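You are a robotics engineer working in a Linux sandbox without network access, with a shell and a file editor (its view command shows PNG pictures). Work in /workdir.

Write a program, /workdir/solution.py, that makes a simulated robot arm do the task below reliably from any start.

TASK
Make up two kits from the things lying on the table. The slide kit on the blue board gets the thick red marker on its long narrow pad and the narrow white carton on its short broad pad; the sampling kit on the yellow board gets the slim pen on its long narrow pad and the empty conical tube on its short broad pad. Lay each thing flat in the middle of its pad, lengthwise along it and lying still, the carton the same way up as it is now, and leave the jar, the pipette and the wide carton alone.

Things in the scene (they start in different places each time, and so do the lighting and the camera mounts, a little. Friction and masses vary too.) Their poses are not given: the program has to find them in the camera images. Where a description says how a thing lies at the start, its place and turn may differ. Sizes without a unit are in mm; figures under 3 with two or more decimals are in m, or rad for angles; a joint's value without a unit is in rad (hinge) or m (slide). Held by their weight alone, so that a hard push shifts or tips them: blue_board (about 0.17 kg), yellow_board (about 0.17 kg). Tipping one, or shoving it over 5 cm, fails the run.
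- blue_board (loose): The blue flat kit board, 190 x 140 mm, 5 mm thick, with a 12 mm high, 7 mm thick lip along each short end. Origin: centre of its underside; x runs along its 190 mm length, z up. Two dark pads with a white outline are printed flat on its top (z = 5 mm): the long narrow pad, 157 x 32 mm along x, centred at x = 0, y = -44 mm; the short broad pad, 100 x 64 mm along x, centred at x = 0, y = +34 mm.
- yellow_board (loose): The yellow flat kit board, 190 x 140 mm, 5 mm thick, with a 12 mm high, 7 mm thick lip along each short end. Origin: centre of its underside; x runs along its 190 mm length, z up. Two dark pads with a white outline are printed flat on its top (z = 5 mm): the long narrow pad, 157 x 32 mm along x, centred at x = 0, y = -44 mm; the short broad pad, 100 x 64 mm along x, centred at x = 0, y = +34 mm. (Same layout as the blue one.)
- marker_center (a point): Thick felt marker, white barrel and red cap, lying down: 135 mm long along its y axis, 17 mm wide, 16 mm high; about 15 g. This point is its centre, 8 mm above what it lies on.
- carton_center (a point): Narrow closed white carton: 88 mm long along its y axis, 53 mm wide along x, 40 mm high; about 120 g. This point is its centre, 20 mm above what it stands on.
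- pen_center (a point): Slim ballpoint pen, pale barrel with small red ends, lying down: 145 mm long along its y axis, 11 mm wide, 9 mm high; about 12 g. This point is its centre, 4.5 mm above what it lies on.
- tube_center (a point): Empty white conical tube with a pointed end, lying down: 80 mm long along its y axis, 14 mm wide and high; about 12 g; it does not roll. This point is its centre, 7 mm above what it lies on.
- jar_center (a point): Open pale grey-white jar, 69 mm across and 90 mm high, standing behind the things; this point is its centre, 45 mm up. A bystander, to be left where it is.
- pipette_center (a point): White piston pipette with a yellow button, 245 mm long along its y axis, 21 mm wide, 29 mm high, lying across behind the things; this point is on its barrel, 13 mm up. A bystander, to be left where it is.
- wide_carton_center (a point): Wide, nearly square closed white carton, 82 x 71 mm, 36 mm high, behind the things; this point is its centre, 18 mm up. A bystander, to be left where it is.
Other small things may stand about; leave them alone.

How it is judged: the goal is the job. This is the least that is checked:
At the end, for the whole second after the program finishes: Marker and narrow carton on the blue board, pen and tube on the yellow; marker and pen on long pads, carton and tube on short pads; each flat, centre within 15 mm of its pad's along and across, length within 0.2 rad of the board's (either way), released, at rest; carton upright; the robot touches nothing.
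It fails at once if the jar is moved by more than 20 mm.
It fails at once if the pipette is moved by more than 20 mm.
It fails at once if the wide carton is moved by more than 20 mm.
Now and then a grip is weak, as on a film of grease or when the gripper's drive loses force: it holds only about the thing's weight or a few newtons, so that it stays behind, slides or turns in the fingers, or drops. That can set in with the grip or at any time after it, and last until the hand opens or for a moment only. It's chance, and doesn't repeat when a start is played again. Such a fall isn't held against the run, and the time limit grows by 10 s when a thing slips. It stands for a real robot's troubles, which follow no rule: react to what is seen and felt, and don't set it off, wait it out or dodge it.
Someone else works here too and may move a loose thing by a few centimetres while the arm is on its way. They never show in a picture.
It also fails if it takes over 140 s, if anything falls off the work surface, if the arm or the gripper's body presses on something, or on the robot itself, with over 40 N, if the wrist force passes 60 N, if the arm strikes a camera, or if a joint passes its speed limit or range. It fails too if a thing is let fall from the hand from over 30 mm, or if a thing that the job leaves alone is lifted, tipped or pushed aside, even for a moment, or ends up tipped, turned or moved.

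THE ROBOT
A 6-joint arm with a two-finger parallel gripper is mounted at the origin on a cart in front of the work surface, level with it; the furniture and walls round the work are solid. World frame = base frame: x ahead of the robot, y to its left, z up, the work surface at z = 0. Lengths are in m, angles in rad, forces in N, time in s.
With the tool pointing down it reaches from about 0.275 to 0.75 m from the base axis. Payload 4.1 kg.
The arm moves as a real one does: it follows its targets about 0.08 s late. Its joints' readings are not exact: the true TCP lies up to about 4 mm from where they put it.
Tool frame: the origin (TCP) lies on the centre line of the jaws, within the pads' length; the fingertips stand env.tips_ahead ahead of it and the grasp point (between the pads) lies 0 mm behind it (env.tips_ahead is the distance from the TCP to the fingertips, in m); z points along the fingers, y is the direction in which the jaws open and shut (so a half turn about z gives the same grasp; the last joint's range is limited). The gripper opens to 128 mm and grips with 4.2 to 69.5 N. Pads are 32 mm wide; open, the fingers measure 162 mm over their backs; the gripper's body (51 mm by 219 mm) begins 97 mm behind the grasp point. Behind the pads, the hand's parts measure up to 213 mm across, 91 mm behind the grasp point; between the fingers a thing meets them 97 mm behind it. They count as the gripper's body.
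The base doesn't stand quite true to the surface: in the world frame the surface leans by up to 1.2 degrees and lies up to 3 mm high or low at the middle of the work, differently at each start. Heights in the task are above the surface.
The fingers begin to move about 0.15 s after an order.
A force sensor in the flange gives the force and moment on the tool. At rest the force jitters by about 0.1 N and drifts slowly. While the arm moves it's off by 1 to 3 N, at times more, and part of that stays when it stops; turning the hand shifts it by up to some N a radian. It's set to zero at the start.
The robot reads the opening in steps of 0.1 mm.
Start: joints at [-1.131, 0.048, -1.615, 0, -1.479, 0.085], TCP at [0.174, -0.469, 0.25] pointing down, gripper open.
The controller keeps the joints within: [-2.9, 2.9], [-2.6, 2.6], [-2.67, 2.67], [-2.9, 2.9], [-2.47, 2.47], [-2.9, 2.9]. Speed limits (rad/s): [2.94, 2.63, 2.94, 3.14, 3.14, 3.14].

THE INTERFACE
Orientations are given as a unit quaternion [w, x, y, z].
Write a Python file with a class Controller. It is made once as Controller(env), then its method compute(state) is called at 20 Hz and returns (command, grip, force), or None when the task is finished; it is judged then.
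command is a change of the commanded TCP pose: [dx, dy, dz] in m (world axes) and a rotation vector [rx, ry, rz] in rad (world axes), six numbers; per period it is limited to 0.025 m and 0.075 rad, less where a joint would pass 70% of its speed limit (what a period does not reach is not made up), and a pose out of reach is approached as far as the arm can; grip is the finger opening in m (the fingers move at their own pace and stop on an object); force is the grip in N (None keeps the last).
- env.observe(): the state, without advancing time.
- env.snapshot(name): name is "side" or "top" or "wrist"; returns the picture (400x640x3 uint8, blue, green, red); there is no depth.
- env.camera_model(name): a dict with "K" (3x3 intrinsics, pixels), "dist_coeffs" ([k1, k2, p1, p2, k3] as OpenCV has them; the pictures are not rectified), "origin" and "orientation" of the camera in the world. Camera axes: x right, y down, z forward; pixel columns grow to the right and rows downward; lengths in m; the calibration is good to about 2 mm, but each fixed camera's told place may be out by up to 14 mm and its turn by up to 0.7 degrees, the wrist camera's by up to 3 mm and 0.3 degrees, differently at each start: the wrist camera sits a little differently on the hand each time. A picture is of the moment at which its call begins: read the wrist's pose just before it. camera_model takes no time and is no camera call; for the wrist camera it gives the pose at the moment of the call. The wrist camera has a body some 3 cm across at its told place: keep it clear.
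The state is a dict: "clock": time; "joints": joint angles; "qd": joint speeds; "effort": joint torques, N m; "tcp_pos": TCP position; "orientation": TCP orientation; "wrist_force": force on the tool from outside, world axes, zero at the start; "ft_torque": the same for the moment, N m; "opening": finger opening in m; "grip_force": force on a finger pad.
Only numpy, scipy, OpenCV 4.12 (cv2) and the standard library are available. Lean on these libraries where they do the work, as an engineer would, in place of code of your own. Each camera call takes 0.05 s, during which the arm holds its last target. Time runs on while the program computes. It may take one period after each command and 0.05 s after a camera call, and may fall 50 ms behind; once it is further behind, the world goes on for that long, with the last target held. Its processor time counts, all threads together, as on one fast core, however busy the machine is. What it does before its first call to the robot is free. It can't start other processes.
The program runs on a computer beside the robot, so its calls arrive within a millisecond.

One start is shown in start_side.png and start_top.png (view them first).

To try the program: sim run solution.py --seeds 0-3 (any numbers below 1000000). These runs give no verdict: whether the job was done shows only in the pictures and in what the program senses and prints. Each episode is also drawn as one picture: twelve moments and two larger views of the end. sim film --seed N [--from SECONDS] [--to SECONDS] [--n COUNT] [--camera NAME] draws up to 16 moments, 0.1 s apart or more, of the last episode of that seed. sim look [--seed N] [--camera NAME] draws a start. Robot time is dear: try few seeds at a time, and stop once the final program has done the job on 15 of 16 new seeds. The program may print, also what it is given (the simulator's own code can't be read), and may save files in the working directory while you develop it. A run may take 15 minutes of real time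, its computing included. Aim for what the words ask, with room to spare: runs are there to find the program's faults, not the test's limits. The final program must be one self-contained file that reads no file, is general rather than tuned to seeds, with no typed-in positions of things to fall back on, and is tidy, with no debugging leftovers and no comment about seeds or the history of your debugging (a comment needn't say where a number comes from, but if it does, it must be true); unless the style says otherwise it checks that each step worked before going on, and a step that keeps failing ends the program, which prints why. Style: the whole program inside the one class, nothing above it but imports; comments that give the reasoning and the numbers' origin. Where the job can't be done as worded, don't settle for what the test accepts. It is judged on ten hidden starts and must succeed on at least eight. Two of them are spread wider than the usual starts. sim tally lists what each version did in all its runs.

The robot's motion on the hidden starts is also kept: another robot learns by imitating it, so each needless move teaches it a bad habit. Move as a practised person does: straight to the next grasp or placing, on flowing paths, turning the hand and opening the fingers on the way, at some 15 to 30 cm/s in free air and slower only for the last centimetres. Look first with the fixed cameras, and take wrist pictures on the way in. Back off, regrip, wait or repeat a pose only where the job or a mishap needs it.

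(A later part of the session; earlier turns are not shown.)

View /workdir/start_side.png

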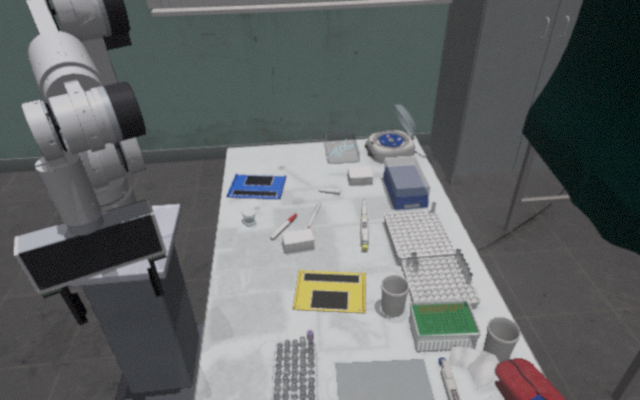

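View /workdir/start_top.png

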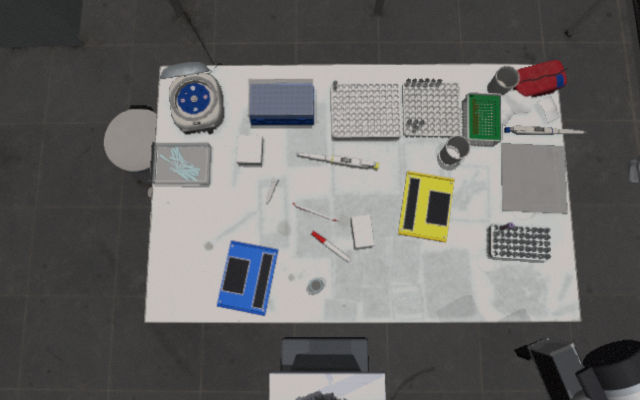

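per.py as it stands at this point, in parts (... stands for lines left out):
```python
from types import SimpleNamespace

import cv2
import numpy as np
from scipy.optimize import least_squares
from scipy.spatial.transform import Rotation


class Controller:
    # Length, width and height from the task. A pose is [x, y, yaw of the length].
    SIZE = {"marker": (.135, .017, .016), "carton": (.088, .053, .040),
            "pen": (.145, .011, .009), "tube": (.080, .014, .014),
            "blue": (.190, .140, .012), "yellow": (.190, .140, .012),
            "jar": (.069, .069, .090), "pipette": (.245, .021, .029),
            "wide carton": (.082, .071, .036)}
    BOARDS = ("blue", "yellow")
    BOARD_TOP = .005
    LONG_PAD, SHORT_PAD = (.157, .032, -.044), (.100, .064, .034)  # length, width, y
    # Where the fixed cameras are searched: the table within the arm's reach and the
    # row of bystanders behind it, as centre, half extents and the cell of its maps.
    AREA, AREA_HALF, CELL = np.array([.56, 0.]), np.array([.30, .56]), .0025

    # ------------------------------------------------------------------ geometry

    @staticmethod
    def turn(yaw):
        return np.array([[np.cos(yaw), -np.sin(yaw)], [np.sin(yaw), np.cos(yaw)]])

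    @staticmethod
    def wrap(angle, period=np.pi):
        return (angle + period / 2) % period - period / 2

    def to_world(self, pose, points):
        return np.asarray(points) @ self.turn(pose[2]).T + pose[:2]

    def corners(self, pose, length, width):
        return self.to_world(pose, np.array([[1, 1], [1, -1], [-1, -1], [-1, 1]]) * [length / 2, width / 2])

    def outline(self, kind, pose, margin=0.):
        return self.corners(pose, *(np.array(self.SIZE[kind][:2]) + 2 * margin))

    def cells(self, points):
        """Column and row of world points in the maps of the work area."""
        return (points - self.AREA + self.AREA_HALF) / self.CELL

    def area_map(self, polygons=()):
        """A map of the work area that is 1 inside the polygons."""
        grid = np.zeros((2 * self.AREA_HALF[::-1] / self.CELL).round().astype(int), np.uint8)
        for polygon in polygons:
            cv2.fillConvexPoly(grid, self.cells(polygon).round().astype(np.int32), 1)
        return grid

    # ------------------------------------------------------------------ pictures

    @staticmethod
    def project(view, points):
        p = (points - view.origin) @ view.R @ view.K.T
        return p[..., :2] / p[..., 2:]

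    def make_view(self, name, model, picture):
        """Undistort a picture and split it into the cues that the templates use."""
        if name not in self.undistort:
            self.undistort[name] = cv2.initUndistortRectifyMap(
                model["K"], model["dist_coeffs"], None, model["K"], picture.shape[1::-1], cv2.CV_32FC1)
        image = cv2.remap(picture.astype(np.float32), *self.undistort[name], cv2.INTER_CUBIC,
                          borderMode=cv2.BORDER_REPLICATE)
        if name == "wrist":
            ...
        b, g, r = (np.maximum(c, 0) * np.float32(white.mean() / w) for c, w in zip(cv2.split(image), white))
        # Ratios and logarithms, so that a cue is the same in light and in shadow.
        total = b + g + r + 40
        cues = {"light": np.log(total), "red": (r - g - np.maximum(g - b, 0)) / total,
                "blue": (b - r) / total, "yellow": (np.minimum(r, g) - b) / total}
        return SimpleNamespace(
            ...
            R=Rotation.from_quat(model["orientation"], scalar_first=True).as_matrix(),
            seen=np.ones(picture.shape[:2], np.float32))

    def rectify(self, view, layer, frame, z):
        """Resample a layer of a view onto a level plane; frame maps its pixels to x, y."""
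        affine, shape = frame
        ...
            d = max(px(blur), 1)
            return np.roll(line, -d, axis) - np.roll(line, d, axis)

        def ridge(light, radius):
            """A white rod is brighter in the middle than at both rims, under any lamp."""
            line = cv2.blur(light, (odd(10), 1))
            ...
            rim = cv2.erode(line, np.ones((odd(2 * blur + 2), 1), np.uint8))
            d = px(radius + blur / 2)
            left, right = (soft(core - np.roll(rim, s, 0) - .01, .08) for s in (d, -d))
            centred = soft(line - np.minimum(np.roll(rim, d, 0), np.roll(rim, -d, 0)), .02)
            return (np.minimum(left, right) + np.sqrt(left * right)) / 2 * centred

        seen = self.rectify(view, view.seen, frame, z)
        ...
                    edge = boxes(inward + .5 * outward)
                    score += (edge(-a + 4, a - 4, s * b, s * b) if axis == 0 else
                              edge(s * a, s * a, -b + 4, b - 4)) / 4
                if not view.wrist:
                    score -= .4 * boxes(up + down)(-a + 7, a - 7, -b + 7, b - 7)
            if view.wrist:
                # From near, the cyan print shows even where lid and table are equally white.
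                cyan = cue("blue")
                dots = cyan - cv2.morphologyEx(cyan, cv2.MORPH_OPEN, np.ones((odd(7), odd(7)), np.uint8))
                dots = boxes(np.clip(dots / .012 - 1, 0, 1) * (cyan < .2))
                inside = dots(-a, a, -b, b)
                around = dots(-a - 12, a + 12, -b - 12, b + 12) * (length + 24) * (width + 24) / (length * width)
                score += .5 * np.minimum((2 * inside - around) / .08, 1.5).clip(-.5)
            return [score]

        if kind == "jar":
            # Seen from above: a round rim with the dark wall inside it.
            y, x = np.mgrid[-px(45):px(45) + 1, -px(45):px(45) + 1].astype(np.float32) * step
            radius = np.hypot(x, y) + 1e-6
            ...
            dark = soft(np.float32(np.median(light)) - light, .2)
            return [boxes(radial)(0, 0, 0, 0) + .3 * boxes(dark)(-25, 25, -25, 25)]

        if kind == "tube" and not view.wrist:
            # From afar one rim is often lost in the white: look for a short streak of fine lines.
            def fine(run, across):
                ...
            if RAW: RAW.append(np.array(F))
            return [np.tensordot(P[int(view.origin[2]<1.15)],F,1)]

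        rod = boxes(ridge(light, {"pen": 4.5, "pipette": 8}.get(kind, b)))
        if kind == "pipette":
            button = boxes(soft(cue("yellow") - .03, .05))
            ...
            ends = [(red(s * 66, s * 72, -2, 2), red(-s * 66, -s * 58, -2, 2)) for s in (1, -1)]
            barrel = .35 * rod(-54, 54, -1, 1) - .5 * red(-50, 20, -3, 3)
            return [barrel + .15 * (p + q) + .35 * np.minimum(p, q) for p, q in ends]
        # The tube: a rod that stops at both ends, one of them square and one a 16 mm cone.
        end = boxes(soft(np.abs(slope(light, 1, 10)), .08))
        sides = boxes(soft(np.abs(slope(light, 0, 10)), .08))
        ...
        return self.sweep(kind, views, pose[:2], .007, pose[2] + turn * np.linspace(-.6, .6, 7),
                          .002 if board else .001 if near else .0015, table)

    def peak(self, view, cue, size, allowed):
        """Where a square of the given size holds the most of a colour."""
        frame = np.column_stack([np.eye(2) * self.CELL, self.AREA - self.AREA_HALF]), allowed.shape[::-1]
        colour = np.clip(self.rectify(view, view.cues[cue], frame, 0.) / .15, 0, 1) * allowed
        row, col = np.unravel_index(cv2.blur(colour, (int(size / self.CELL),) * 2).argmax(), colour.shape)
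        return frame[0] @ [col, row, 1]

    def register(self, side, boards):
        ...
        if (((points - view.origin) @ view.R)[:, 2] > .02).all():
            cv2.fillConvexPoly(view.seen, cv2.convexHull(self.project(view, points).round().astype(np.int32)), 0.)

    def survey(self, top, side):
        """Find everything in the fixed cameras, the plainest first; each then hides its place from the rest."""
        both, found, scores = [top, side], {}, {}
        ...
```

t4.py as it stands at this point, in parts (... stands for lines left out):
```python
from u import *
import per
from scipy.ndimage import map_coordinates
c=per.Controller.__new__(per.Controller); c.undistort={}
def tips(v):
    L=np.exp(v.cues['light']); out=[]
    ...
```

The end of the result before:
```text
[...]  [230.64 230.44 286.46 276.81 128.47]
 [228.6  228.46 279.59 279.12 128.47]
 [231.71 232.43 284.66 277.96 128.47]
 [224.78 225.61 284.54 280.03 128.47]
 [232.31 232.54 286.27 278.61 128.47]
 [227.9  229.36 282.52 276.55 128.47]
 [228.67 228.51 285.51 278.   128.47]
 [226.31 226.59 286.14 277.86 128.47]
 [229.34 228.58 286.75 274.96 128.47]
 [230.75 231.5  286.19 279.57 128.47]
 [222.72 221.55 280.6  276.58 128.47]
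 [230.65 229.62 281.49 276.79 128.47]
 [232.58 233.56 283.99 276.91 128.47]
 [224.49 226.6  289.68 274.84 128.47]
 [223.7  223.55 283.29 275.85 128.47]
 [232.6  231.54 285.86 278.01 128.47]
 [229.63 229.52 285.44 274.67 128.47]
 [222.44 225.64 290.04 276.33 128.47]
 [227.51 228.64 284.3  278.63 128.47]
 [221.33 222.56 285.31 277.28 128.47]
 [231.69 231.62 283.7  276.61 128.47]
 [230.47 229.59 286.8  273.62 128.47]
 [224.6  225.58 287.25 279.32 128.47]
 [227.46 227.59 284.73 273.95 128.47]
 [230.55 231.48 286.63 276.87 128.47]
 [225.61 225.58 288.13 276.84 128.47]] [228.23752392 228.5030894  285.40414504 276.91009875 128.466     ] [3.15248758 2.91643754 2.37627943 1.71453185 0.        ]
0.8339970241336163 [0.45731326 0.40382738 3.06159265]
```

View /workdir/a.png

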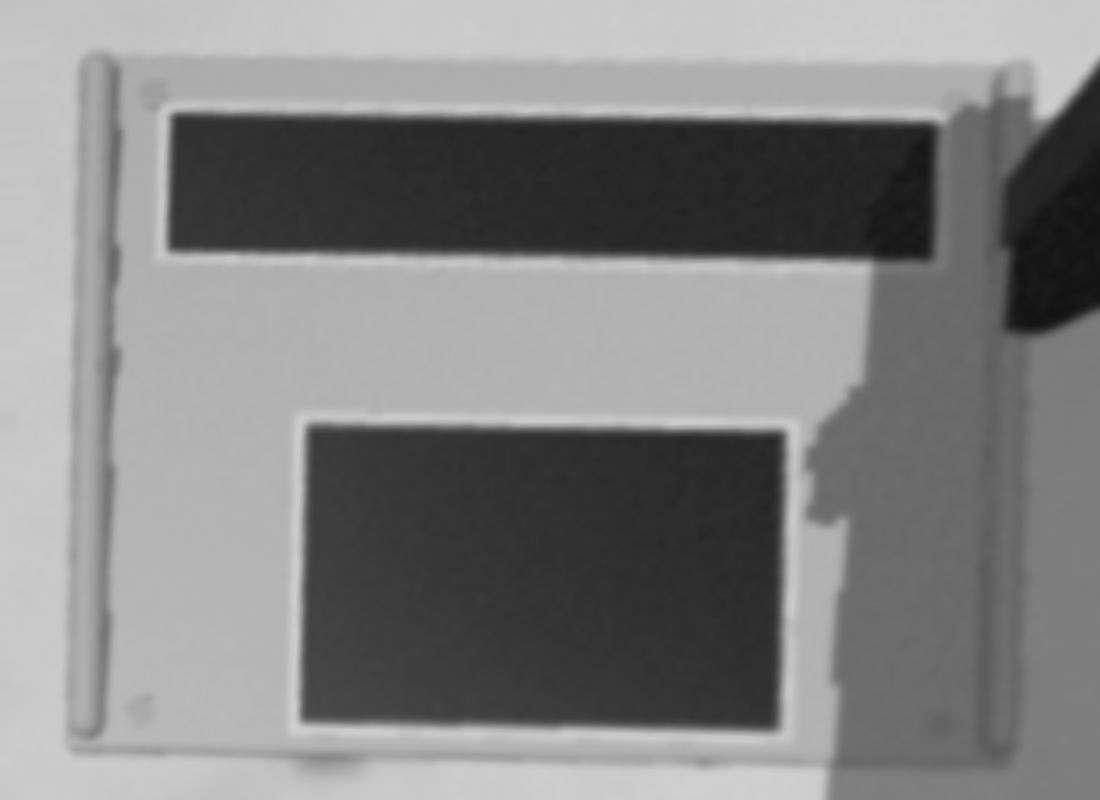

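```bash
cd /workdir; python3 - <<'E'
s=open('per.py').read()
s=s[:s.index('    def survey(')]
a=s.index('        if kind == "tube" and not view.wrist:'); b=s.index('        rod = boxes(ridge(light, {')
s=s[:a]+s[b:]
s=s.replace('''        # The tube: a rod that stops''','''        if not view.wrist:
            # From afar a rim of the tube is often lost in the white, but it is always a short
            # streak of fine lines with the same plain table all round. The weights were fitted
            # to labelled pictures.
            along, cross = fine(light, (odd(15), 1), (1, odd(10))), fine(light, (1, odd(15)), (odd(10), 1))
            streak, busy, lines, level = boxes(along - cross), boxes(along + cross), boxes(along), boxes(light - light.mean())
            thirds = [streak(u - 11, u + 11, -8, 8) for u in (-23, 0, 23)]
            halves = rod(-34, 0, -1, 1), rod(0, 34, -1, 1)
            return [.09 * sum(thirds) + .21 * np.min(thirds, 0) + .14 * sum(halves) + .18 * np.minimum(*halves)
                    + .4 * np.minimum(lines(-34, 34, 3, 9), lines(-34, 34, -9, -3))
                    - .11 * np.maximum(streak(a + 8, a + 24, -8, 8), streak(-a - 24, -a - 8, -8, 8)).clip(0)
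                    - .07 * (busy(a + 10, a + 24, -16, 16) + busy(-a - 24, -a - 10, -16, 16))
                    - .17 * soft(np.abs(level(-a, a, 15, 22) - level(-a, a, -22, -15)), .15)]
        # The tube from near: a rod that stops''')
s=s.replace('''        def ridge(light''','''        def fine(light, run, across):
            """Strength of thin lines, light or dark, above the camera's noise."""
            line = cv2.blur(light, run)
            return soft(np.abs(line - cv2.blur(line, across)) - .003, .02)

        def ridge(light''')
s=s.replace('''            centred = soft(line - np.minimum(np.roll(rim, d, 0), np.roll(rim, -d, 0)), .02)
''','''            if view.wrist:  # bright over its width, unlike a pad's thin outline
                line = cv2.erode(line, np.ones((odd(radius * .6), 1), np.uint8))
            centred = soft(line - np.minimum(np.roll(rim, d, 0), np.roll(rim, -d, 0)), .02)
''')
s=s.replace('from types import','from collections import Counter, deque\nfrom itertools import permutations\nfrom types import')
s=s.replace('from scipy.optimize','from scipy.ndimage import map_coordinates\nfrom scipy.optimize')
s=s.replace('''class Controller:
''','''class Controller:
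    """Makes up the two kits.

    The fixed cameras give a rough place for everything. Wrist pictures taken on the way in
    correct it and measure the table's height. Each thing is gripped from above, watched
    while it is carried, and looked at again on its pad as the hand rises."""

    class Mishap(Exception):
        """A step did not work; the thing is looked for and tried again."""

''')
s=s.replace('''    # Where the fixed cameras are searched''','''    KIT = {"marker": ("blue", LONG_PAD), "carton": ("blue", SHORT_PAD),
           "pen": ("yellow", LONG_PAD), "tube": ("yellow", SHORT_PAD)}
    # Fingertip height over what the thing lies on: the usual one, and the highest that
    # still reaches below a round thing's widest part.
    TIPS = {"marker": (.003, .0065), "carton": (.012, .025), "pen": (.0018, .0034), "tube": (.0027, .0055)}
    # Ten times the weight or more, yet the thing slides in the pads long before the wrist's 60 N.
    GRIP = {"marker": 12., "carton": 18., "pen": 12., "tube": 12.}
    FINGER = (.034, .017)  # footprint: the 32 mm pad and its backing, and (162 - 128) / 2
    # Least template score in a wrist picture that counts as a sighting.
    SIGHTED = {"marker": .35, "carton": .5, "pen": .4, "tube": .4, "blue": .25, "yellow": .25,
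               "pipette": .4, "wide carton": .6}
    PERIOD = .05
    SPEED, ACCEL = .24, .8  # a step that makes up for a picture stays within the 25 mm limit
    TOUCH_SPEED = .007  # the table is stiff: meeting it at 15 mm/s gave over 40 N
    ATTEMPTS = 5
    # Where the fixed cameras are searched''')
s=s.replace('''    # ------------------------------------------------------------------ geometry
''','''    def __init__(self, env):
        cv2.setNumThreads(1)
        self.env = env
        self.undistort = {}
        self.mount = np.zeros(3)  # the wrist camera's true place less its told one, camera axes
        self.pose = {}  # the best knowledge of where each thing is
        self.rough = {}  # where the fixed cameras put it
        self.errors = {}  # how far out that proved at the first wrist sighting
        self.sighted = {}  # time of the last wrist sighting
        self.heights = {}  # measurements of the table's height, by source
        self.clutter = np.empty((0, 2))  # points on unnamed things
        self.disturbed = set()  # things that were dropped or missed, and may lie askew
        self.held = None
        self.state = env.observe()
        self.opening, self.force = self.state["opening"], 12.
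        self.sent = self.hand()
        self.trim = np.zeros(4)
        self.fz = deque([0.], 8)
        self.last_picture = self.last_step = self.state["clock"]
        self.halt(self.sent)
        self.steps = self.job()

    def compute(self, state):
        self.state = state
        return next(self.steps, None)

    # ------------------------------------------------------------------ geometry
''')
s=s.replace('''    def cells(self''','''    def gap(self, points, pose, length, width):
        """Distance of points from a rectangle, negative inside it."""
        d = np.abs((points - pose[:2]) @ self.turn(pose[2])) - [length / 2, width / 2]
        return np.linalg.norm(d.clip(0), axis=-1) + d.max(-1).clip(None, 0)

    def spots(self, pose, length, width):
        """A grid of points over a rectangle, at most 8 mm apart."""
        u, v = (np.linspace(-s / 2, s / 2, int(s / .008) + 2) for s in (length, width))
        return self.to_world(pose, np.stack(np.meshgrid(u, v), -1).reshape(-1, 2))

    def cells(self''')
s=s.replace('''    def make_view(self''','''    @staticmethod
    def rays(view, pixels):
        return np.c_[pixels, np.ones(len(pixels))] @ np.linalg.inv(view.K).T @ view.R.T

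    def camera(self, name):
        """A camera's geometry now, with nothing marked as hidden."""
        model = self.env.camera_model(name)
        R = Rotation.from_quat(model["orientation"], scalar_first=True).as_matrix()
        return SimpleNamespace(name=name, wrist=name == "wrist", K=model["K"], dist=model["dist_coeffs"], R=R,
                               origin=model["origin"] + (R @ self.mount if name == "wrist" else 0),
                               seen=np.ones((400, 640), np.float32))

    def wrist_camera(self):
        """The wrist camera, with what the hand and its load cover marked as hidden."""
        view = self.camera("wrist")
        state = self.env.observe()
        x, y, z, yaw = self.hand(state)
        tips, side = z - self.env.tips_ahead, (state["opening"] + self.FINGER[1]) / 2
        view.seen[348:] = 0  # the gripper's body
        for s in (1, -1):
            for out, width, low in ((side, self.FINGER[1] + .005, tips), (side + .025, .06, tips + .095)):
                pose = np.r_[self.to_world(np.array([x, y, yaw]), [0, s * out]), yaw]
                self.hide(view, self.corners(pose, self.FINGER[0] + .006, width), low, tips + .11)
        if self.held:
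            kind, grasp = self.held
            pose = np.r_[self.to_world(np.array([x, y, yaw]), [-grasp.along, 0]), yaw - grasp.twist]
            self.hide(view, self.outline(kind, pose, .004), tips - grasp.tips, tips - grasp.tips + self.SIZE[kind][2])
        return view

    def picture(self, name):
        view = self.wrist_camera() if name == "wrist" else self.camera(name)
        self.develop(view, self.env.snapshot(name))
        self.last_picture = self.state["clock"]
        return view

    def make_view(self''')
a=s.index('    def make_view('); b=s.index('        image = cv2.remap(')
s=s[:a]+'''    def develop(self, view, picture):
        """Undistort a picture and split it into the cues that the templates use."""
        name = view.name
        if name not in self.undistort:
            self.undistort[name] = cv2.initUndistortRectifyMap(
                view.K, view.dist, None, view.K, picture.shape[1::-1], cv2.CV_32FC1)
'''+s[b:]
a=s.index('        cues = {"light"'); b=s.index('    def rectify(')
s=s[:a]+'''        view.cues = {"light": np.log(total), "red": (r - g - np.maximum(g - b, 0)) / total,
                     "blue": (b - r) / total, "yellow": (np.minimum(r, g) - b) / total}

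'''+s[b:]
s+='''    # ------------------------------------------------------------------ fixed cameras

    def zone(self, x0, x1, y, taken=()):
        """Centre, half extents and map of a strip of the table, less the places of some things."""
        centre, half = np.array([(x0 + x1) / 2, 0]), np.array([(x1 - x0) / 2, y])
        inside = self.area_map([self.corners(np.r_[centre, 0], *2 * half)])
        return centre, half, inside & ~self.area_map(self.outline(k, taken[k], .006) for k in taken)

    def fixed_views(self):
        """Both fixed cameras' pictures, brought into agreement, and the boards in them."""
        top, side = self.picture("top"), self.picture("side")
        boards = {k: self.locate(k, [top], self.peak(top, k, .16, self.zone(.28, .76, .56)[2]), .03) for k in self.BOARDS}
        self.register(side, {k: pose for k, (_, pose) in boards.items()})
        return top, side, boards

    def survey(self):
        """Find everything, the plainest first; each thing then hides its place from the rest."""
        top, side, boards = self.fixed_views()
        both, found = [top, side], self.rough
        front, back = (.34, .78, .36), (.55, .86, .38)  # within reach, and the row behind

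        def take(kind, match):
            if match[0] < .12:  # the faintest true match scores about twice this
                raise self.Mishap(f"the fixed cameras do not show the {kind}")
            found[kind] = match[1]
            for view in both:
                self.hide(view, self.outline(kind, found[kind], .004), 0, self.SIZE[kind][2])

        def search(kind, where, but=None):
            centre, half, allowed = self.zone(*where, found)
            if but is not None:
                allowed &= ~self.area_map([self.corners(but, .12, .12)])
            return self.locate(kind, [top] if kind == "jar" else both, centre, half, allowed=allowed)

        for kind in self.BOARDS:
            take(kind, boards[kind])
        take("marker", self.locate("marker", both, self.peak(top, "red", .02, self.zone(*front, found)[2]), .06))
        take("jar", search("jar", back))
        button = self.peak(top, "yellow", .012, self.zone(.55, .86, .28, found)[2])
        pipette = self.locate("pipette", [top], button, .13)
        take("pen", search("pen", front))  # before the pipette is hidden: it may lie under its tip
        take("pipette", pipette)
        narrow, wide = search("carton", front), search("wide carton", back)
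        if np.linalg.norm(narrow[1][:2] - wide[1][:2]) < .06:
            # Both took the same box: give it to the one that leaves the better pair.
            narrow, wide = max((narrow, search("wide carton", back, narrow[1])),
                               (search("carton", front, wide[1]), wide), key=lambda p: p[0][0] + p[1][0])
        take("carton", narrow)
        take("wide carton", wide)
        take("tube", search("tube", front))
        self.pose = {kind: pose.copy() for kind, pose in found.items()}

        # Any other small dark patch, clear of the known things and their shadows, may be a thing too.
        light = self.area_layer(top, "light")
        dark = (cv2.morphologyEx(light, cv2.MORPH_BLACKHAT, np.ones((23, 23), np.uint8)) > .2).astype(np.uint8)
        dark &= self.zone(.32, .78, .45)[2] & ~self.area_map(self.outline(k, p, .035) for k, p in found.items())
        dark = cv2.dilate(cv2.morphologyEx(dark, cv2.MORPH_OPEN, np.ones((4, 4), np.uint8)), np.ones((7, 7), np.uint8))
        self.clutter = np.argwhere(dark[::2, ::2])[:, ::-1] * 2 * self.CELL + self.AREA - self.AREA_HALF

    def rough_error(self):
        """What to add to a place from the fixed cameras. The median ignores a thing that was moved."""
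        return np.r_[np.median(list(self.errors.values()), axis=0), 0] if self.errors else np.zeros(3)

    # ------------------------------------------------------------------ heights

    @staticmethod
    def basis(point, by_camera=0.):
        """The table as the arm feels it: a plane, a slight cone from the joints' errors,
        and an offset shared by all heights that come from the wrist camera."""
        return np.array([1, point[0] - .55, point[1], np.hypot(*point[:2]) - .55, by_camera])

    def table(self, point):
        """The table's height at a point and its standard deviation, by weighted least squares."""
        information = np.diag(np.array([.003, .012, .012, .004, .0005]) ** -2.)  # the task's 3 mm and 1.2 degrees
        weighted = np.zeros(5)
        for row, value, sigma in self.heights.values():
            information += np.outer(row, row) / sigma ** 2
            weighted += row * value / sigma ** 2
        gain = np.linalg.solve(information, self.basis(point))
        return gain @ weighted, np.sqrt(gain @ self.basis(point))

    def board_under(self, points):
        return next((b for b in self.BOARDS if self.gap(points, self.pose[b], *self.SIZE[b][:2]).min() < 0), None)

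    def floor(self, point):
        """Height of the table, or of the board, at a point."""
        return self.table(point)[0] + self.BOARD_TOP * bool(self.board_under(point[:2]))

    # ------------------------------------------------------------------ wrist camera

    def calibrate_mount(self):
        """Correct the wrist camera's place from where the wide-open fingertips appear."""
        view = self.picture("wrist")
        light, tops, edges = np.exp(view.cues["light"]), [], []
        for column, inward in ((135, 1), (428, -1)):  # a column through each dark fingertip
            strip = light[212:245, column - 3:column + 4].mean(1)
            tops.append(213 + np.argmax(strip[:-2] / strip[2:]))
            rows = map_coordinates(light, np.meshgrid(tops[-1] + np.arange(5, 48), column + inward * np.arange(-4, 36),
                                                      indexing="ij"), order=1)
            across = []
            for row in rows:
                dark = row[:3].mean()
                j = np.clip(np.argmax(row > 1.15 * dark + 25), 3, len(row) - 4)
                across.append(j - 1.5 - np.clip((row[j - 2:j + 3] - dark) / max(row[j + 2] - dark, 1), 0, 1).sum())
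            edges.append(column + inward * np.array(across))
        # Averaged over 40 starts, the tips' midpoint is at pixel (285.4, 228.4) and their inner
        # edges are 276.9 pixels apart; by the camera's told pose they are 0.205 m from it.
        usual = .205 * np.array([285.4, 228.4, 1])
        now = .205 * 276.9 / np.mean(edges[1] - edges[0]) * np.array([np.mean(edges), np.mean(tops), 1])
        shift = np.linalg.solve(view.K, usual - now)
        if np.abs(shift).max() < .005:  # more than the mount can be out means a bad measurement
            self.mount = shift

    def fit_board(self, kind, view, pose):
        """Fit the edges of the two dark pads. Their known size also gives the board's height."""
        points, normals = [], []
        for length, width, y in (self.LONG_PAD, self.SHORT_PAD):
            half = np.array([length, width]) / 2 - .002  # the white outline takes 2 mm
            for normal in np.array([[1., 0], [-1, 0], [0, 1], [0, -1]]):
                run = half @ np.abs(normal[::-1]) - .003
                for t in np.linspace(-run, run, int(run / .003) + 1):
                    points.append(normal * half + normal[::-1] * t + [0, y])
                    normals.append(normal)
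        points, normals = np.array(points), np.array(normals)
        z = self.table(pose)[0] + self.BOARD_TOP
        probes = self.to_world(pose, points[:, None] + normals[:, None] * np.linspace(-.006, .006, 41)[:, None])
        pixels = self.project(view, np.dstack([probes, np.full(probes.shape[:2], z)]))
        light, seen = (map_coordinates(layer, pixels.transpose(2, 0, 1)[::-1], order=1)
                       for layer in (view.cues["light"], view.seen))
        rise = np.diff(np.exp(light)).clip(0)
        window = np.abs(np.arange(40) - rise.argmax(1)[:, None]) <= 4
        at = (rise * window) @ (np.arange(40) + .5) / ((rise * window).sum(1) + 1e-6) / 40
        good = (seen.min(1) > .9) & (np.ptp(np.where(window, light[:, 1:], light[:, 1:].mean(1)[:, None]), axis=1) > .4)
        if good.sum() < 25:
            return None
        rays = self.rays(view, (pixels[:, 0] + at[:, None] * (pixels[:, -1] - pixels[:, 0]))[good])
        points, normals = points[good], normals[good]

        def misfit(p):
            """p: pose, height, the two slopes, and how far blur shifts every edge outward."""
            up = np.array([-p[4], -p[5], 1])
            hits = view.origin + rays * ((np.r_[p[:2], p[3]] - view.origin) @ up / (rays @ up))[:, None]
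            off = (((hits[:, :2] - p[:2]) @ self.turn(p[2]) - points) * normals).sum(1) - p[6]
            return np.r_[off / .0002, p[4:6] / .015, p[6] / .0002]
        fit = least_squares(misfit, np.r_[pose, z, 0, 0, 0], loss="soft_l1", x_scale="jac", max_nfev=12)
        if (np.abs(fit.fun) < 2).sum() < max(25, .6 * good.sum()):
            return None
        sigma = np.sqrt(np.diag(np.linalg.pinv(fit.jac.T @ fit.jac)))
        if sigma[:2].max() > .001 or np.linalg.norm(fit.x[:2] - pose[:2]) > .008:
            return None
        rows = self.basis(fit.x, 1.), np.array([0, 1., 0, 0, 0]), np.array([0, 0, 1., 0, 0])
        for i, (row, value, least) in enumerate(zip(rows, fit.x[3:6] - [self.BOARD_TOP, 0, 0], (.0005, .005, .005))):
            # A picture is no better than the arm's pose; the sharpest one so far is kept.
            doubt = np.hypot(2 * sigma[3 + i], least * (view.origin[2] - z) / .27)
            if doubt < self.heights.get((kind, i), (0, 0, np.inf))[2]:
                self.heights[kind, i] = row, value, doubt
        return fit.x[:3]

    def gauge_pen(self, view, pose):
        """The table's height from the apparent distance between the pen's two red ends."""
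        z, step = self.floor(pose) + self.SIZE["pen"][2] / 2, .0004
        ends = []
        for along in (.0695, -.062):
            affine = np.column_stack([self.turn(pose[2]) * step, self.to_world(pose, [along - 25 * step, -15 * step])])
            frame = affine, (51, 31)
            red = self.rectify(view, view.cues["red"], frame, z)
            if self.rectify(view, view.seen, frame, z).min() < .9 or red.max() < .1:
                return
            m = cv2.moments((red / red.max() - .35).clip(0, .3))
            ends.append(affine @ [m["m10"] / m["m00"], m["m01"] / m["m00"], 1])
        error = (view.origin[2] - z) * (1 - self.PEN_SPAN / np.linalg.norm(ends[0] - ends[1]))
        if abs(error) < .012:
            self.heights["pen"] = self.basis(pose, 1.), self.table(pose)[0] + error, .004 * (view.origin[2] - z)

    PEN_SPAN = .1315

    def visible(self, kind, view):
        """The share of a thing, at its believed place, that a camera sees."""
        points = self.spots(self.pose[kind], *self.SIZE[kind][:2])
        z = self.table(self.pose[kind])[0] + self.SIZE[kind][2]
        pixels = self.project(view, np.c_[points, np.full(len(points), z)])
        return map_coordinates(view.seen, pixels.T[::-1], order=0).mean()

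    def sight(self, kind, view, half=.055, spread=.45):
        """Look for a thing round its believed place in a wrist picture, and believe what is found."""
        guess, view = self.pose[kind], SimpleNamespace(**vars(view))
        view.seen = view.seen.copy()
        for other, pose in self.pose.items():
            if other != kind and other not in self.BOARDS and not (self.held and other == self.held[0]):
                if kind in self.BOARDS or kind == "tube":
                    z = self.floor(pose)
                    self.hide(view, self.outline(other, pose, .002), z, z + self.SIZE[other][2])
        score, pose = self.locate(kind, [view], guess[:2], half, guess[2], spread,
                                  self.table(guess)[0] if kind in self.BOARDS else self.floor(guess))
        if score < self.SIGHTED[kind]:
            return False
        if kind in self.BOARDS:
            pose = self.fit_board(kind, view, pose) if abs(self.wrap(pose[2] - guess[2], 2 * np.pi)) < 1 else None
            if pose is None:
                return False
        elif kind == "pen" and kind not in self.disturbed and not self.board_under(pose[:2]):
            self.gauge_pen(view, pose)
        if kind not in self.sighted:
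            self.errors[kind] = pose[:2] - self.rough[kind][:2]
        self.pose[kind], self.sighted[kind] = pose, self.state["clock"]
        for other in self.pose.keys() - self.sighted.keys():
            self.pose[other] = self.rough[other] + self.rough_error()
        return True

    def glance(self, target, near):
        """Take a wrist picture if it would show the target or something not yet seen from near."""
        now = self.state["clock"]
        if now - self.last_picture < .29:
            return
        camera = self.wrist_camera()
        others = [k for k in self.SIGHTED if k != target and not (self.held and k == self.held[0])
                  and now - self.sighted.get(k, -np.inf) > 4 and self.visible(k, camera) > (.75 if k in self.BOARDS else .97)]
        others.sort(key=lambda k: self.sighted.get(k, -np.inf))
        aim = near and self.visible(target, camera) > (.35 if target in self.BOARDS else .8)
        if aim or (others and others[0] not in self.sighted and self.tried[others[0]] < 2):
            view = self.picture("wrist")
            if aim:
                self.misses = 0 if self.sight(target, view, spread=np.pi / 2 if self.misses else .45) else self.misses + 1
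            for kind in others[:1 if aim else 2]:
                self.tried[kind] += 1
                self.sight(kind, view, .03, .2)

    # ------------------------------------------------------------------ motion

    def hand(self, state=None):
        """The hand's measured x, y, z and yaw. It always points straight down."""
        state = state or self.state
        x_axis = Rotation.from_quat(state["orientation"], scalar_first=True).apply([1, 0, 0])
        yaw = np.arctan2(x_axis[1], x_axis[0])
        by_joints = state["joints"][0] - state["joints"][5]  # tells which turn it is on
        return np.r_[state["tcp_pos"], by_joints + self.wrap(yaw - by_joints, 2 * np.pi)]

    def halt(self, pose):
        self.path = deque([pose.copy()] * 4, 4)  # its running mean rounds off every change of speed
        self.wanted = deque([pose.copy()] * 4, 4)
        self.velocity = np.zeros(4)

    def step(self, goal, slow_below=-np.inf, slow=TOUCH_SPEED, across=1.):
        """One period's motion toward the goal. Below `slow_below` the hand sinks at `slow`;
        `across` scales the speed of the level motion."""
        def braking(distance, accel, end=0.):
            return np.sqrt(2 * accel * max(distance, 0) + (accel * .06 + end) ** 2) - accel * .06

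        dt, arm = self.PERIOD, .2  # a turn is paced like a move at this radius: up to 1.2 rad/s
        paused = self.env.observe()["clock"] - self.last_step > 1.5 * dt and self.velocity.any()
        for _ in range(1 + paused):  # make up for the period that a picture took
            here = self.path[-1]
            d = goal - here
            level = max(np.linalg.norm(d[:2]), arm * abs(d[3]), 1e-9)
            want = d / level * min(self.SPEED * across, braking(level, .75 * self.ACCEL), level / dt)
            want[2] = np.sign(d[2]) * min(.2, braking(abs(d[2]), .6 * self.ACCEL), abs(d[2]) / dt)
            want[2] = max(want[2], -braking(here[2] - slow_below, .5 * self.ACCEL, slow))
            change = want - self.velocity
            limit = self.ACCEL * dt
            change[[0, 1, 3]] *= limit / max(np.linalg.norm(change[:2]), arm * abs(change[3]), limit)
            change[2] = np.clip(change[2], -limit, limit)
            self.velocity = self.velocity + change
            self.path.append(here + self.velocity * dt)
            self.wanted.append(np.mean(self.path, axis=0))
        # The arm sags a millimetre or two under its targets. Learn that on the axes that are
        # nearly still, against the target of 0.09 s ago, which is what it should be at by now.
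        still = np.abs(self.wanted[-1] - self.wanted[0]) < .004
        lagging = .8 * self.wanted[-3] + .2 * self.wanted[-2] if not paused else self.hand()
        self.trim = (self.trim + .12 * still * (lagging - self.hand())).clip(-.01, .01)
        move = self.wanted[-1] + self.trim - self.sent
        move *= min(1, .025 / max(np.linalg.norm(move[:3]), 1e-9), .075 / max(abs(move[3]), 1e-9))
        self.sent = self.sent + move
        self.last_step = self.env.observe()["clock"]
        self.fz.append(self.state["wrist_force"][2])
        yield np.r_[move[:3], 0, 0, move[3]], self.opening, self.force
        if self.held and self.state["opening"] < self.held[1].width - .003:
            raise self.Mishap(f"the {self.held[0]} slipped out of the fingers")

    def pressed(self):
        """Has something begun to push the hand up? Moving alone changes the reading by up to 3 N."""
        return self.state["wrist_force"][2] - np.median(self.fz) > 4.5

    def arrived(self, goal, within):
        error = goal - self.hand()
        return np.linalg.norm(error[:2]) < 2 * within + .001 and abs(error[2]) < within and abs(error[3]) < .02 + 5 * within

    def move_to(self, goal, within=.004):
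        for _ in range(120):
            if self.arrived(goal, within):
                return
            yield from self.step(goal)
        raise self.Mishap("the arm does not reach its goal")

    def clear_height(self, start, end, radius):
        """Height of the tallest thing within a radius of a straight path."""
        line = np.linspace(start[:2], end[:2], 40)
        tall = [self.SIZE[k][2] for k, pose in self.pose.items() if not (self.held and k == self.held[0])
                and self.gap(line, pose, *self.SIZE[k][:2]).min() < radius]
        if len(self.clutter) and np.linalg.norm(line[:, None] - self.clutter, axis=2).min() < radius:
            tall.append(.05)  # about the height of the small glass
        return max(tall, default=0.)

    def swoop(self, target, plan):
        """Rise, cross and come down in one motion, steered by wrist pictures of the target.

        plan() gives the present goal, the height from which contact is possible and the speed
        from there on. Returns True if the hand was stopped by a touch, False if it arrived."""
        start, began = self.path[-1].copy(), self.state["clock"]
        goal, slow_below, slow = plan()
        hang = self.env.tips_ahead + (self.held[1].tips if self.held else 0)  # the lowest point under the TCP
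        radius = .095 if self.held else .07
        base = max(self.table(start)[0], self.table(goal)[0]) + hang
        top = .015 if target in self.BOARDS else self.SIZE[target][2]
        cruise = base + max(.07, top + .05, self.clear_height(start, goal, radius) + .025)
        leave = self.table(start)[0] + hang + self.clear_height(start, start, radius)
        span = max(np.linalg.norm(goal[:2] - start[:2]) - .05, .01)
        self.misses, settled, away = 0, 0, False
        while self.state["clock"] - began < 14:
            here, hand = self.path[-1], self.hand()
            distance = np.linalg.norm(goal[:2] - hand[:2])
            gate = self.table(goal)[0] + hang + top + .022  # the fingers are still clear of everything here
            if hand[2] > gate - .008:
                taken = self.last_picture
                self.glance(target, distance < .12)
                if self.last_picture != taken:
                    goal, slow_below, slow = plan()
                    if goal is None:
                        return None
            left = np.linalg.norm(goal[:2] - here[:2]) + .07 * abs(goal[3] - here[3])
            # A funnel: the last of the level motion blends into the descent.
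            slide = max(start[2] - cruise, 0) * np.clip((left - .05) / span, 0, 1)
            z = min(cruise + slide, goal[2] + .6 * np.sqrt(max(left - .003, 0)))
            if hand[2] > gate - .008 and self.state["clock"] - self.sighted.get(target, -np.inf) > .45:
                z = max(z, min(cruise, gate + .02))  # do not go down blind
                settled += left < .003
                if self.misses > 2 or settled > 20:
                    raise self.Mishap(f"the wrist camera does not find the {target}")
            away = away or here[2] > min(leave, cruise - .03) or left < .003
            yield from self.step(np.r_[goal[:2], z, goal[3]], slow_below, slow, across=float(away))
            if self.velocity[2] <= 0 and hand[2] < gate + .02 and self.pressed():
                self.halt(self.hand() + [0, 0, .0003 if self.held else .0012, 0])
                return True
            if self.arrived(goal, .0005 if slow == self.TOUCH_SPEED else .001):
                return False
        raise self.Mishap(f"the arm does not reach the {target}")

    def wrist_yaw(self, yaw, point, *near):
        """Of the two hand yaws for a line, the one that turns least and spares the last joint."""
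        bearing = np.arctan2(point[1], point[0])
        first = bearing + self.wrap(yaw - bearing)
        options = [y for y in (first, first - np.pi, first + np.pi) if abs(y - bearing) < 2.2]
        return min(options, key=lambda y: sum(abs(y - n) for n in near))

    # ------------------------------------------------------------------ the job

    def pad(self, kind):
        board, (_, _, y) = self.KIT[kind]
        return np.r_[self.to_world(self.pose[board], [0, y]), self.pose[board][2]]

    def on_pad(self, kind):
        """Within two thirds of the allowed 15 mm and 0.2 rad, which leaves room for measuring."""
        pad, pose = self.pad(kind), self.pose[kind]
        return np.abs((pose - pad)[:2] @ self.turn(pad[2])).max() < .01 and abs(self.wrap(pose[2] - pad[2])) < .13

    def choose_grasp(self, kind, gone=(), keep=None):
        """The grip that leaves the fingers the most room, both round the thing and to its neighbours."""
        pose = self.pose[kind]
        under = self.board_under(pose[:2])
        boxes = [(p, *self.SIZE[k][:2]) for k, p in self.pose.items()
                 if k not in (kind, under, *gone) and np.linalg.norm(p[:2] - pose[:2]) < .25]
        if under:  # on a board only its lips are in the way
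            boxes += [(np.r_[self.to_world(self.pose[under], [s * .0915, 0]), self.pose[under][2]], .007, .14) for s in (1, -1)]
        clutter = self.clutter + self.rough_error()[:2]
        clutter = clutter[np.linalg.norm(clutter - pose[:2], axis=1) < .11]
        # Off-centre only as far as both halves of the grooved pads stay on the thing's even part.
        shifts = {"carton": .012, "tube": .008}.get(kind, .03) * np.array([0, .5, -.5, 1, -1])
        options = [(s, 0.) for s in shifts] + [(0., np.pi / 2)] * (kind == "carton")
        best = None
        for shift, twist in options:
            width = self.SIZE[kind][0 if twist else 1]
            for margin in (.015, .010, .006):
                centre = np.r_[self.to_world(pose, [shift, 0]), pose[2] + twist]
                outer = width + 2 * (margin + self.FINGER[1])
                swept = self.spots(centre, self.FINGER[0], outer)
                room = min([self.gap(swept, *box).min() for box in boxes]
                           + [self.gap(clutter, centre, self.FINGER[0], outer).min(initial=.02)])
                worth = min(room - .002, margin) + .1 * (margin + room) - .12 * abs(shift) - .005 * bool(twist)
                worth += .002 * (keep is not None and keep.choice == (shift, twist, margin))
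                if best is None or worth > best.worth:
                    best = SimpleNamespace(worth=worth, choice=(shift, twist, margin), centre=centre, twist=twist,
                                           width=width, opening=width + 2 * margin, swept=swept)
            if best.worth > .018:  # nothing is near: the plain grip is the best
                break
        return best

    def choose_next(self, todo):
        """The first of the order that travels least and frees hemmed-in things beforehand."""
        room = {}

        def cost(order):
            here, total = self.hand()[:2], 0.
            for i, kind in enumerate(order):
                key = kind, frozenset(order[:i])
                if key not in room:
                    room[key] = self.choose_grasp(*key).worth
                total += np.linalg.norm(self.pose[kind][:2] - here) + 40 * max(.011 - room[key], 0)
                here = self.pad(kind)[:2]
            # At the start the table's height is unknown, which matters least to the carton,
            # and so are the fixed cameras' errors, which matter most to the faint tube.
            return total + (0 if self.sighted else {"carton": 0, "tube": 1}.get(order[0], .25))
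        return list(min(permutations(todo), key=cost))

    def pick(self, kind):
        """Come down on a thing and grip it. Leaves the hand empty if it proves to be on its pad."""
        grasp, yaw = None, self.hand()[3]

        def plan():
            nonlocal grasp, yaw
            if grasp and self.on_pad(kind):
                return None, None, None
            first, grasp = grasp is None, self.choose_grasp(kind, keep=grasp)
            # Turn as little as can be, counting the turn from here to the pad.
            near = (yaw, self.wrist_yaw(self.pad(kind)[2] + grasp.twist, self.pad(kind), yaw)) if first else (yaw,)
            yaw = self.wrist_yaw(grasp.centre[2], grasp.centre, *near)
            table, sigma = self.table(grasp.centre)
            grasp.floor = table + self.BOARD_TOP * bool(self.board_under(grasp.swept))
            usual, highest = self.TIPS[kind]
            # The less sure the height, the lower the aim: it is better to feel the table than to miss.
            sigma = max(sigma, .002) if kind in self.disturbed else sigma
            tips = min(usual, highest - 2.2 * sigma)
            self.next_opening = grasp.opening
            z = grasp.floor + self.env.tips_ahead
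            return np.r_[grasp.centre[:2], z + tips, yaw], z + min(2.5 * sigma + .0005, .009), self.TOUCH_SPEED

        touched = yield from self.swoop(kind, plan)
        if touched is None:
            return
        tips = self.hand()[2] - self.env.tips_ahead
        if touched:
            if tips - grasp.floor > max(3 * self.table(grasp.centre)[1], .003) + .001:
                raise self.Mishap(f"the fingers came down on something beside the {kind}")
            if not self.board_under(grasp.swept) and kind not in self.disturbed:
                self.heights["touch", kind] = self.basis(grasp.centre), tips, .0004
            grasp.floor = tips
        rest = self.path[-1].copy()
        self.opening, self.force = 0., self.GRIP[kind]
        openings = deque([1.], 2)
        for _ in range(24):
            yield from self.step(rest)
            openings.append(self.state["opening"])
            if np.ptp(openings) < .0004 and openings[-1] < grasp.opening - .004 and (
                    self.state["grip_force"] > .6 * self.force or openings[-1] < .003):
                break
        if abs(self.state["opening"] - grasp.width) > (.004 if kind != "carton" else .006):
            raise self.Mishap(f"the fingers closed to {1000 * self.state['opening']:.0f} mm, which is not the {kind}")
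        grasp.width, grasp.tips = self.state["opening"], rest[2] - self.env.tips_ahead - grasp.floor
        grasp.along = (rest[:2] - self.pose[kind][:2]) @ self.turn(rest[3])[:, 0]
        self.held = kind, grasp
        if self.state["grip_force"] < .6 * self.force:
            raise self.Mishap(f"the grip on the {kind} is weak")
        yield from self.slide_free(kind, rest)

    def slide_free(self, kind, rest):
        """A thin thing can lie under the pipette's raised tip: draw it out lengthwise before lifting."""
        points, axis = self.spots(self.pose[kind], *self.SIZE[kind][:2]), self.turn(self.pose[kind][2])[:, 0]

        def room(shift):
            return self.gap(points + shift * axis, self.pose["pipette"], *self.SIZE["pipette"][:2]).min()
        if kind != "carton" and room(0) < 0:
            shift = next((s for d in np.arange(.005, .15, .005) for s in (d, -d) if room(s) > .006), 0)
            end = rest[:2] + shift * axis
            yield from self.move_to(np.r_[end, rest[2] + self.table(end)[0] - self.table(rest)[0] + .0003, rest[3]], .003)

    def place(self, kind):
        """Carry the held thing to its pad, set it down, let go, and see that it lies there."""
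        grasp, yaw = self.held[1], self.hand()[3]

        def plan():
            nonlocal yaw
            pad = self.pad(kind)
            yaw = self.wrist_yaw(pad[2] + grasp.twist, pad, yaw)
            z = self.table(pad)[0] + self.BOARD_TOP + self.env.tips_ahead + grasp.tips
            xy = self.to_world(np.r_[pad[:2], yaw], [grasp.along, 0])
            # The carton is set down by feel, since it may have sunk in the fingers. A thin
            # thing stops just short, as the fingertips are hardly higher than its underside.
            if kind == "carton":
                return np.r_[xy, z - .003, yaw], z + .004, .02
            return np.r_[xy, z, yaw], z + .0015, self.TOUCH_SPEED

        touched = yield from self.swoop(self.KIT[kind][0], plan)
        rest = self.path[-1].copy()
        if touched and rest[2] - plan()[0][2] > .025:
            raise self.Mishap(f"something is in the way of the {kind}")
        yield from self.release()
        up = rest + [0, 0, .075, 0]
        for rise in (.018, .06):
            while self.hand()[2] < rest[2] + rise + self.SIZE[kind][2] / 4:
                yield from self.step(up)
            view = self.picture("wrist")
            self.sight(self.KIT[kind][0], view, .01, .05)
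            if self.sight(kind, view, .025, .3) and self.on_pad(kind):
                return
        raise self.Mishap(f"the {kind} does not lie on its pad")

    def release(self):
        """Open the fingers where they are, by enough to free the thing."""
        kind, grasp = self.held
        rest, self.held = self.path[-1].copy(), None
        self.pose[kind] = np.r_[self.to_world(rest[[0, 1, 3]], [-grasp.along, 0]), rest[3] - grasp.twist]
        self.sighted[kind] = self.state["clock"]
        self.opening = self.next_opening = min(grasp.opening, grasp.width + .022)
        for _ in range(20):
            yield from self.step(rest)
            if self.state["opening"] > grasp.width + .004:
                return
        raise self.Mishap("the fingers do not open")

    def recover(self, kind):
        """After a mishap: free the hand, rise, and find the thing again, from near if possible."""
        self.disturbed.add(kind)
        hand = self.hand()
        if self.held:
            grasp = self.held[1]
            if self.state["opening"] < grasp.width - .003:
                self.held, self.sighted[kind] = None, self.state["clock"]
                self.pose[kind] = np.r_[hand[:2], hand[3] - grasp.twist]
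            elif hand[2] - self.env.tips_ahead - grasp.tips - self.floor(hand) < .01:
                yield from self.release()
            else:
                # Still held aloft: it is the board that has to be found again.
                yield from self.find(self.KIT[kind][0])
                return
        self.opening = self.next_opening = max(self.state["opening"], self.SIZE[kind][1] + .016)
        yield from self.find(kind)

    def find(self, kind):
        """Look from above the thing's last known place, then, standing aside, with the fixed cameras."""
        here = self.path[-1].copy()
        table = self.table(here)[0]
        while self.hand()[2] < table + .07:
            yield from self.step(np.r_[here[:2], max(here[2], table + .14), here[3]])
        if not self.held:
            self.opening = .1  # so that the fingers hide less
        # With the hand drawn back by 40 mm the place is in the open middle of the picture.
        over = self.to_world(np.r_[self.pose[kind][:2], here[3]], [-.04, 0])
        over *= np.clip(np.linalg.norm(over), .33, .72) / np.linalg.norm(over)
        yield from self.move_to(np.r_[over, table + .14, here[3]], .008)
        if self.sight(kind, self.picture("wrist"), .11, np.pi / 2):
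            return
        yield from self.move_to(np.r_[.2, np.copysign(.4, over[1]), .25, np.copysign(.6, over[1])], .01)
        top, side, boards = self.fixed_views()
        error = self.rough_error()
        if kind in self.BOARDS:
            self.pose[kind] = boards[kind][1] + error
            return
        others = {k: p - error for k, p in self.pose.items() if k != kind and k not in self.BOARDS}
        for other, pose in others.items():
            for view in (top, side):
                self.hide(view, self.outline(other, pose, .004), 0, self.SIZE[other][2] + self.BOARD_TOP)
        centre, half, allowed = self.zone(.32, .78, .5, others)
        for spot in self.vain[kind]:
            allowed &= ~self.area_map([self.corners(spot - error, .07, .05)])
        self.pose[kind] = self.locate(kind, [top, side], centre, half, allowed=allowed)[1] + error

    def job(self):
        self.tried, self.vain = Counter(), {kind: [] for kind in self.KIT}
        try:
            self.calibrate_mount()
            self.survey()
            attempts, order = Counter(), self.choose_next(self.KIT)
            while todo := [k for k in order if not self.on_pad(k)]:
                kind = todo[0]
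                attempts[kind] += 1
                if attempts[kind] > self.ATTEMPTS:
                    raise self.Mishap(f"the {kind} failed {self.ATTEMPTS} times")
                try:
                    if not self.held:
                        yield from self.pick(kind)
                    if self.held:
                        yield from self.place(kind)
                except self.Mishap as mishap:
                    print(f"{self.state['clock']:.1f} s: {mishap}")
                    yield from self.recover(kind)
            here = self.path[-1]
            yield from self.move_to(np.r_[here[:2], max(here[2], self.table(here)[0] + .09), here[3]], .002)
            print("Both kits are made up.")
        except self.Mishap as mishap:
            print(f"Stopping: {mishap}.")
'''
s=s.replace('''        frame = np.column_stack([np.eye(2) * self.CELL, self.AREA - self.AREA_HALF]), allowed.shape[::-1]
        colour = np.clip(self.rectify(view, view.cues[cue], frame, 0.) / .15, 0, 1) * allowed
''','''        colour = np.clip(self.area_layer(view, cue) / .15, 0, 1) * allowed
''').replace("return frame[0] @ [col, row, 1]","return self.AREA - self.AREA_HALF + np.array([col, row]) * self.CELL")
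s=s.replace('''    def peak(self''','''    def area_layer(self, view, cue):
        """A cue as a map of the work area."""
        frame = np.column_stack([np.eye(2) * self.CELL, self.AREA - self.AREA_HALF]), self.area_map().shape[::-1]
        return self.rectify(view, view.cues[cue], frame, 0.)

    def peak(self''')
s=s.replace('''            away = away or here''','''            if not self.held and hand[2] > min(leave + .005, gate - .008):
                self.opening = self.next_opening  # once clear of what was just set down
            away = away or here''')
open('solution.py','w').write(s)
E
cat > devtail.py <<'E'

import pickle, time
Base=Controller
class Controller(Base):
    TOUCH=@TOUCH@
    def __init__(s,env):
        s.L=dict(pics=[],sights=[],tr=[]); s.tag='%05d'%(env.camera_model('top')['origin'][0]*1e7%1e5); print('tag',s.tag)
        if s.TOUCH: s.TIPS={k:((-.006,h) if k!='carton' else (u,h)) for k,(u,h) in s.TIPS.items()}
        super().__init__(env)
    def develop(s,v,p):
        super().develop(v,p); v.i=len(s.L['pics'])
        s.L['pics'].append((s.state['clock'],dict(name=v.name,wrist=v.wrist,K=v.K,dist=v.dist,R=v.R,origin=v.origin),p))
    def locate(s,kind,views,*a,**k):
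        r=super().locate(kind,views,*a,**k); s.last=r,views[0].seen>0,a; return r
    def fit_board(s,kind,v,p):
        r=super().fit_board(kind,v,p); return r
    def sight(s,kind,v,*a,**k):
        g=s.pose[kind].copy(); t=time.process_time(); vis=s.visible(kind,v); ok=super().sight(kind,v,*a,**k)
        s.L['sights'].append(dict(t=s.state['clock'],i=v.i,kind=kind,ok=ok,guess=g,score=s.last[0][0],raw=s.last[0][1],pose=s.pose[kind].copy(),seen=np.packbits(s.last[1]),args=s.last[2],z=s.floor(g),hand=s.hand(),vis=vis,cpu=time.process_time()-t,h=dict(s.heights)))
        return ok
    def swoop(s,target,plan):
        r=yield from super().swoop(target,plan)
        h=s.hand(); z,sg=s.table(h)
        print(f"{s.state['clock']:.2f} at {target} touched={r} xy={h[:2].round(3)} yaw={h[3]:.2f} tips-table={1e3*(h[2]-.011-z):.2f} sig={1e3*sg:.2f}", 'pen %.2f'%(1e3*(h[2]-.011-s.heights['pen'][1])) if target=='pen' and 'pen' in s.heights else '')
        s.L.setdefault('arr',[]).append((target,r,h,dict(s.heights)))
        return r
    def place(s,kind):
        print(f"   grip {s.state['opening']*1e3:.1f} F={s.state['grip_force']:.1f} {np.round(s.held[1].choice,3)} worth {s.held[1].worth*1e3:.0f}")
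        yield from super().place(kind)
        p=s.pad(kind); print('   placed',kind,((s.pose[kind]-p)[:2]@s.turn(p[2])*1e3).round(1),round(s.wrap(s.pose[kind][2]-p[2]),3))
    def compute(s,st):
        try: r=super().compute(st)
        except Exception:
            import traceback; print(traceback.format_exc()); r=None
        s.L['tr'].append(np.r_[st['clock'],s.hand(st),s.wanted[-1],s.trim,st['wrist_force'],st['opening'],st['grip_force']])
        if r is None:
            s.L['rough']=s.rough; s.L['mount']=s.mount; s.L['clutter']=s.clutter
            pickle.dump(s.L,open(f'/workdir/d/r{s.tag}.pkl','wb'))
        return r
E
cat > go.sh <<'E'
#!/bin/bash
# go.sh seeds [touch]
cd /workdir; (cat solution.py; sed "s/@TOUCH@/${2:-0}/" devtail.py) > dev.py
sim run dev.py --seeds $1 > o.txt; grep -v -E "^    tag|drawn" o.txt
python3 - <<'P'
import re,os
for s,k in re.findall(r'seed (\d+): .*?tag (\d+)',open('/workdir/o.txt').read(),re.S):
    if os.path.exists(f'/workdir/d/r{k}.pkl'): os.rename(f'/workdir/d/r{k}.pkl',f'/workdir/d/run{s}.pkl')
P
E
chmod +x go.sh; ./go.sh 0 1; grep drawn o.txt
```

```text
seed 0: ran (28.42 s, 1.32 s of it while the program computed)
  peaks (forces smoothed over 0.04 s; joint_speed as a share of its limit): {'wrist_N': 33.76, 'joint_speed': 0.62}
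  printed:
    5.17 at carton touched=False xy=[ 0.63  -0.125] yaw=-1.20 tips-table=12.27 sig=1.58 
       grip 52.9 F=18.0 [0.    0.    0.015] worth 20
    8.38 at blue touched=True xy=[0.5  0.25] yaw=-0.29 tips-table=16.63 sig=1.24 
       placed carton [ 2.  -0.3] -0.0
    11.32 at pen touched=True xy=[0.626 0.128] yaw=-1.54 tips-table=1.35 sig=0.96 pen 1.05
       grip 9.4 F=12.0 [0.    0.    0.015] worth 20
    14.43 at yellow touched=True xy=[ 0.454 -0.139] yaw=0.13 tips-table=6.18 sig=0.71 
       placed pen [-2.8  2.3] -0.004
    17.12 at marker touched=True xy=[0.442 0.047] yaw=0.35 tips-table=0.87 sig=0.85 
       grip 15.5 F=12.0 [0.    0.    0.015] worth 20
    19.0 s: the wrist camera does not find the blue
       grip 14.3 F=12.0 [0.    0.    0.015] worth 20
    21.18 at blue touched=True xy=[0.48  0.176] yaw=-0.29 tips-table=7.42 sig=0.46 
       placed marker [ 0.3 -6.7] 0.019
    23.57 at tube touched=True xy=[0.531 0.023] yaw=0.08 tips-table=0.51 sig=0.29 
       grip 13.4 F=12.0 [0.    0.    0.015] worth 20
    26.12 at yellow touched=False xy=[ 0.465 -0.207] yaw=0.14 tips-table=6.61 sig=0.67 
       placed tube [-1.6  2.3] 0.0
    Both kits are made up.
1 run
seed 0 drawn, picture: /workdir/pics/film_44_0.png
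```

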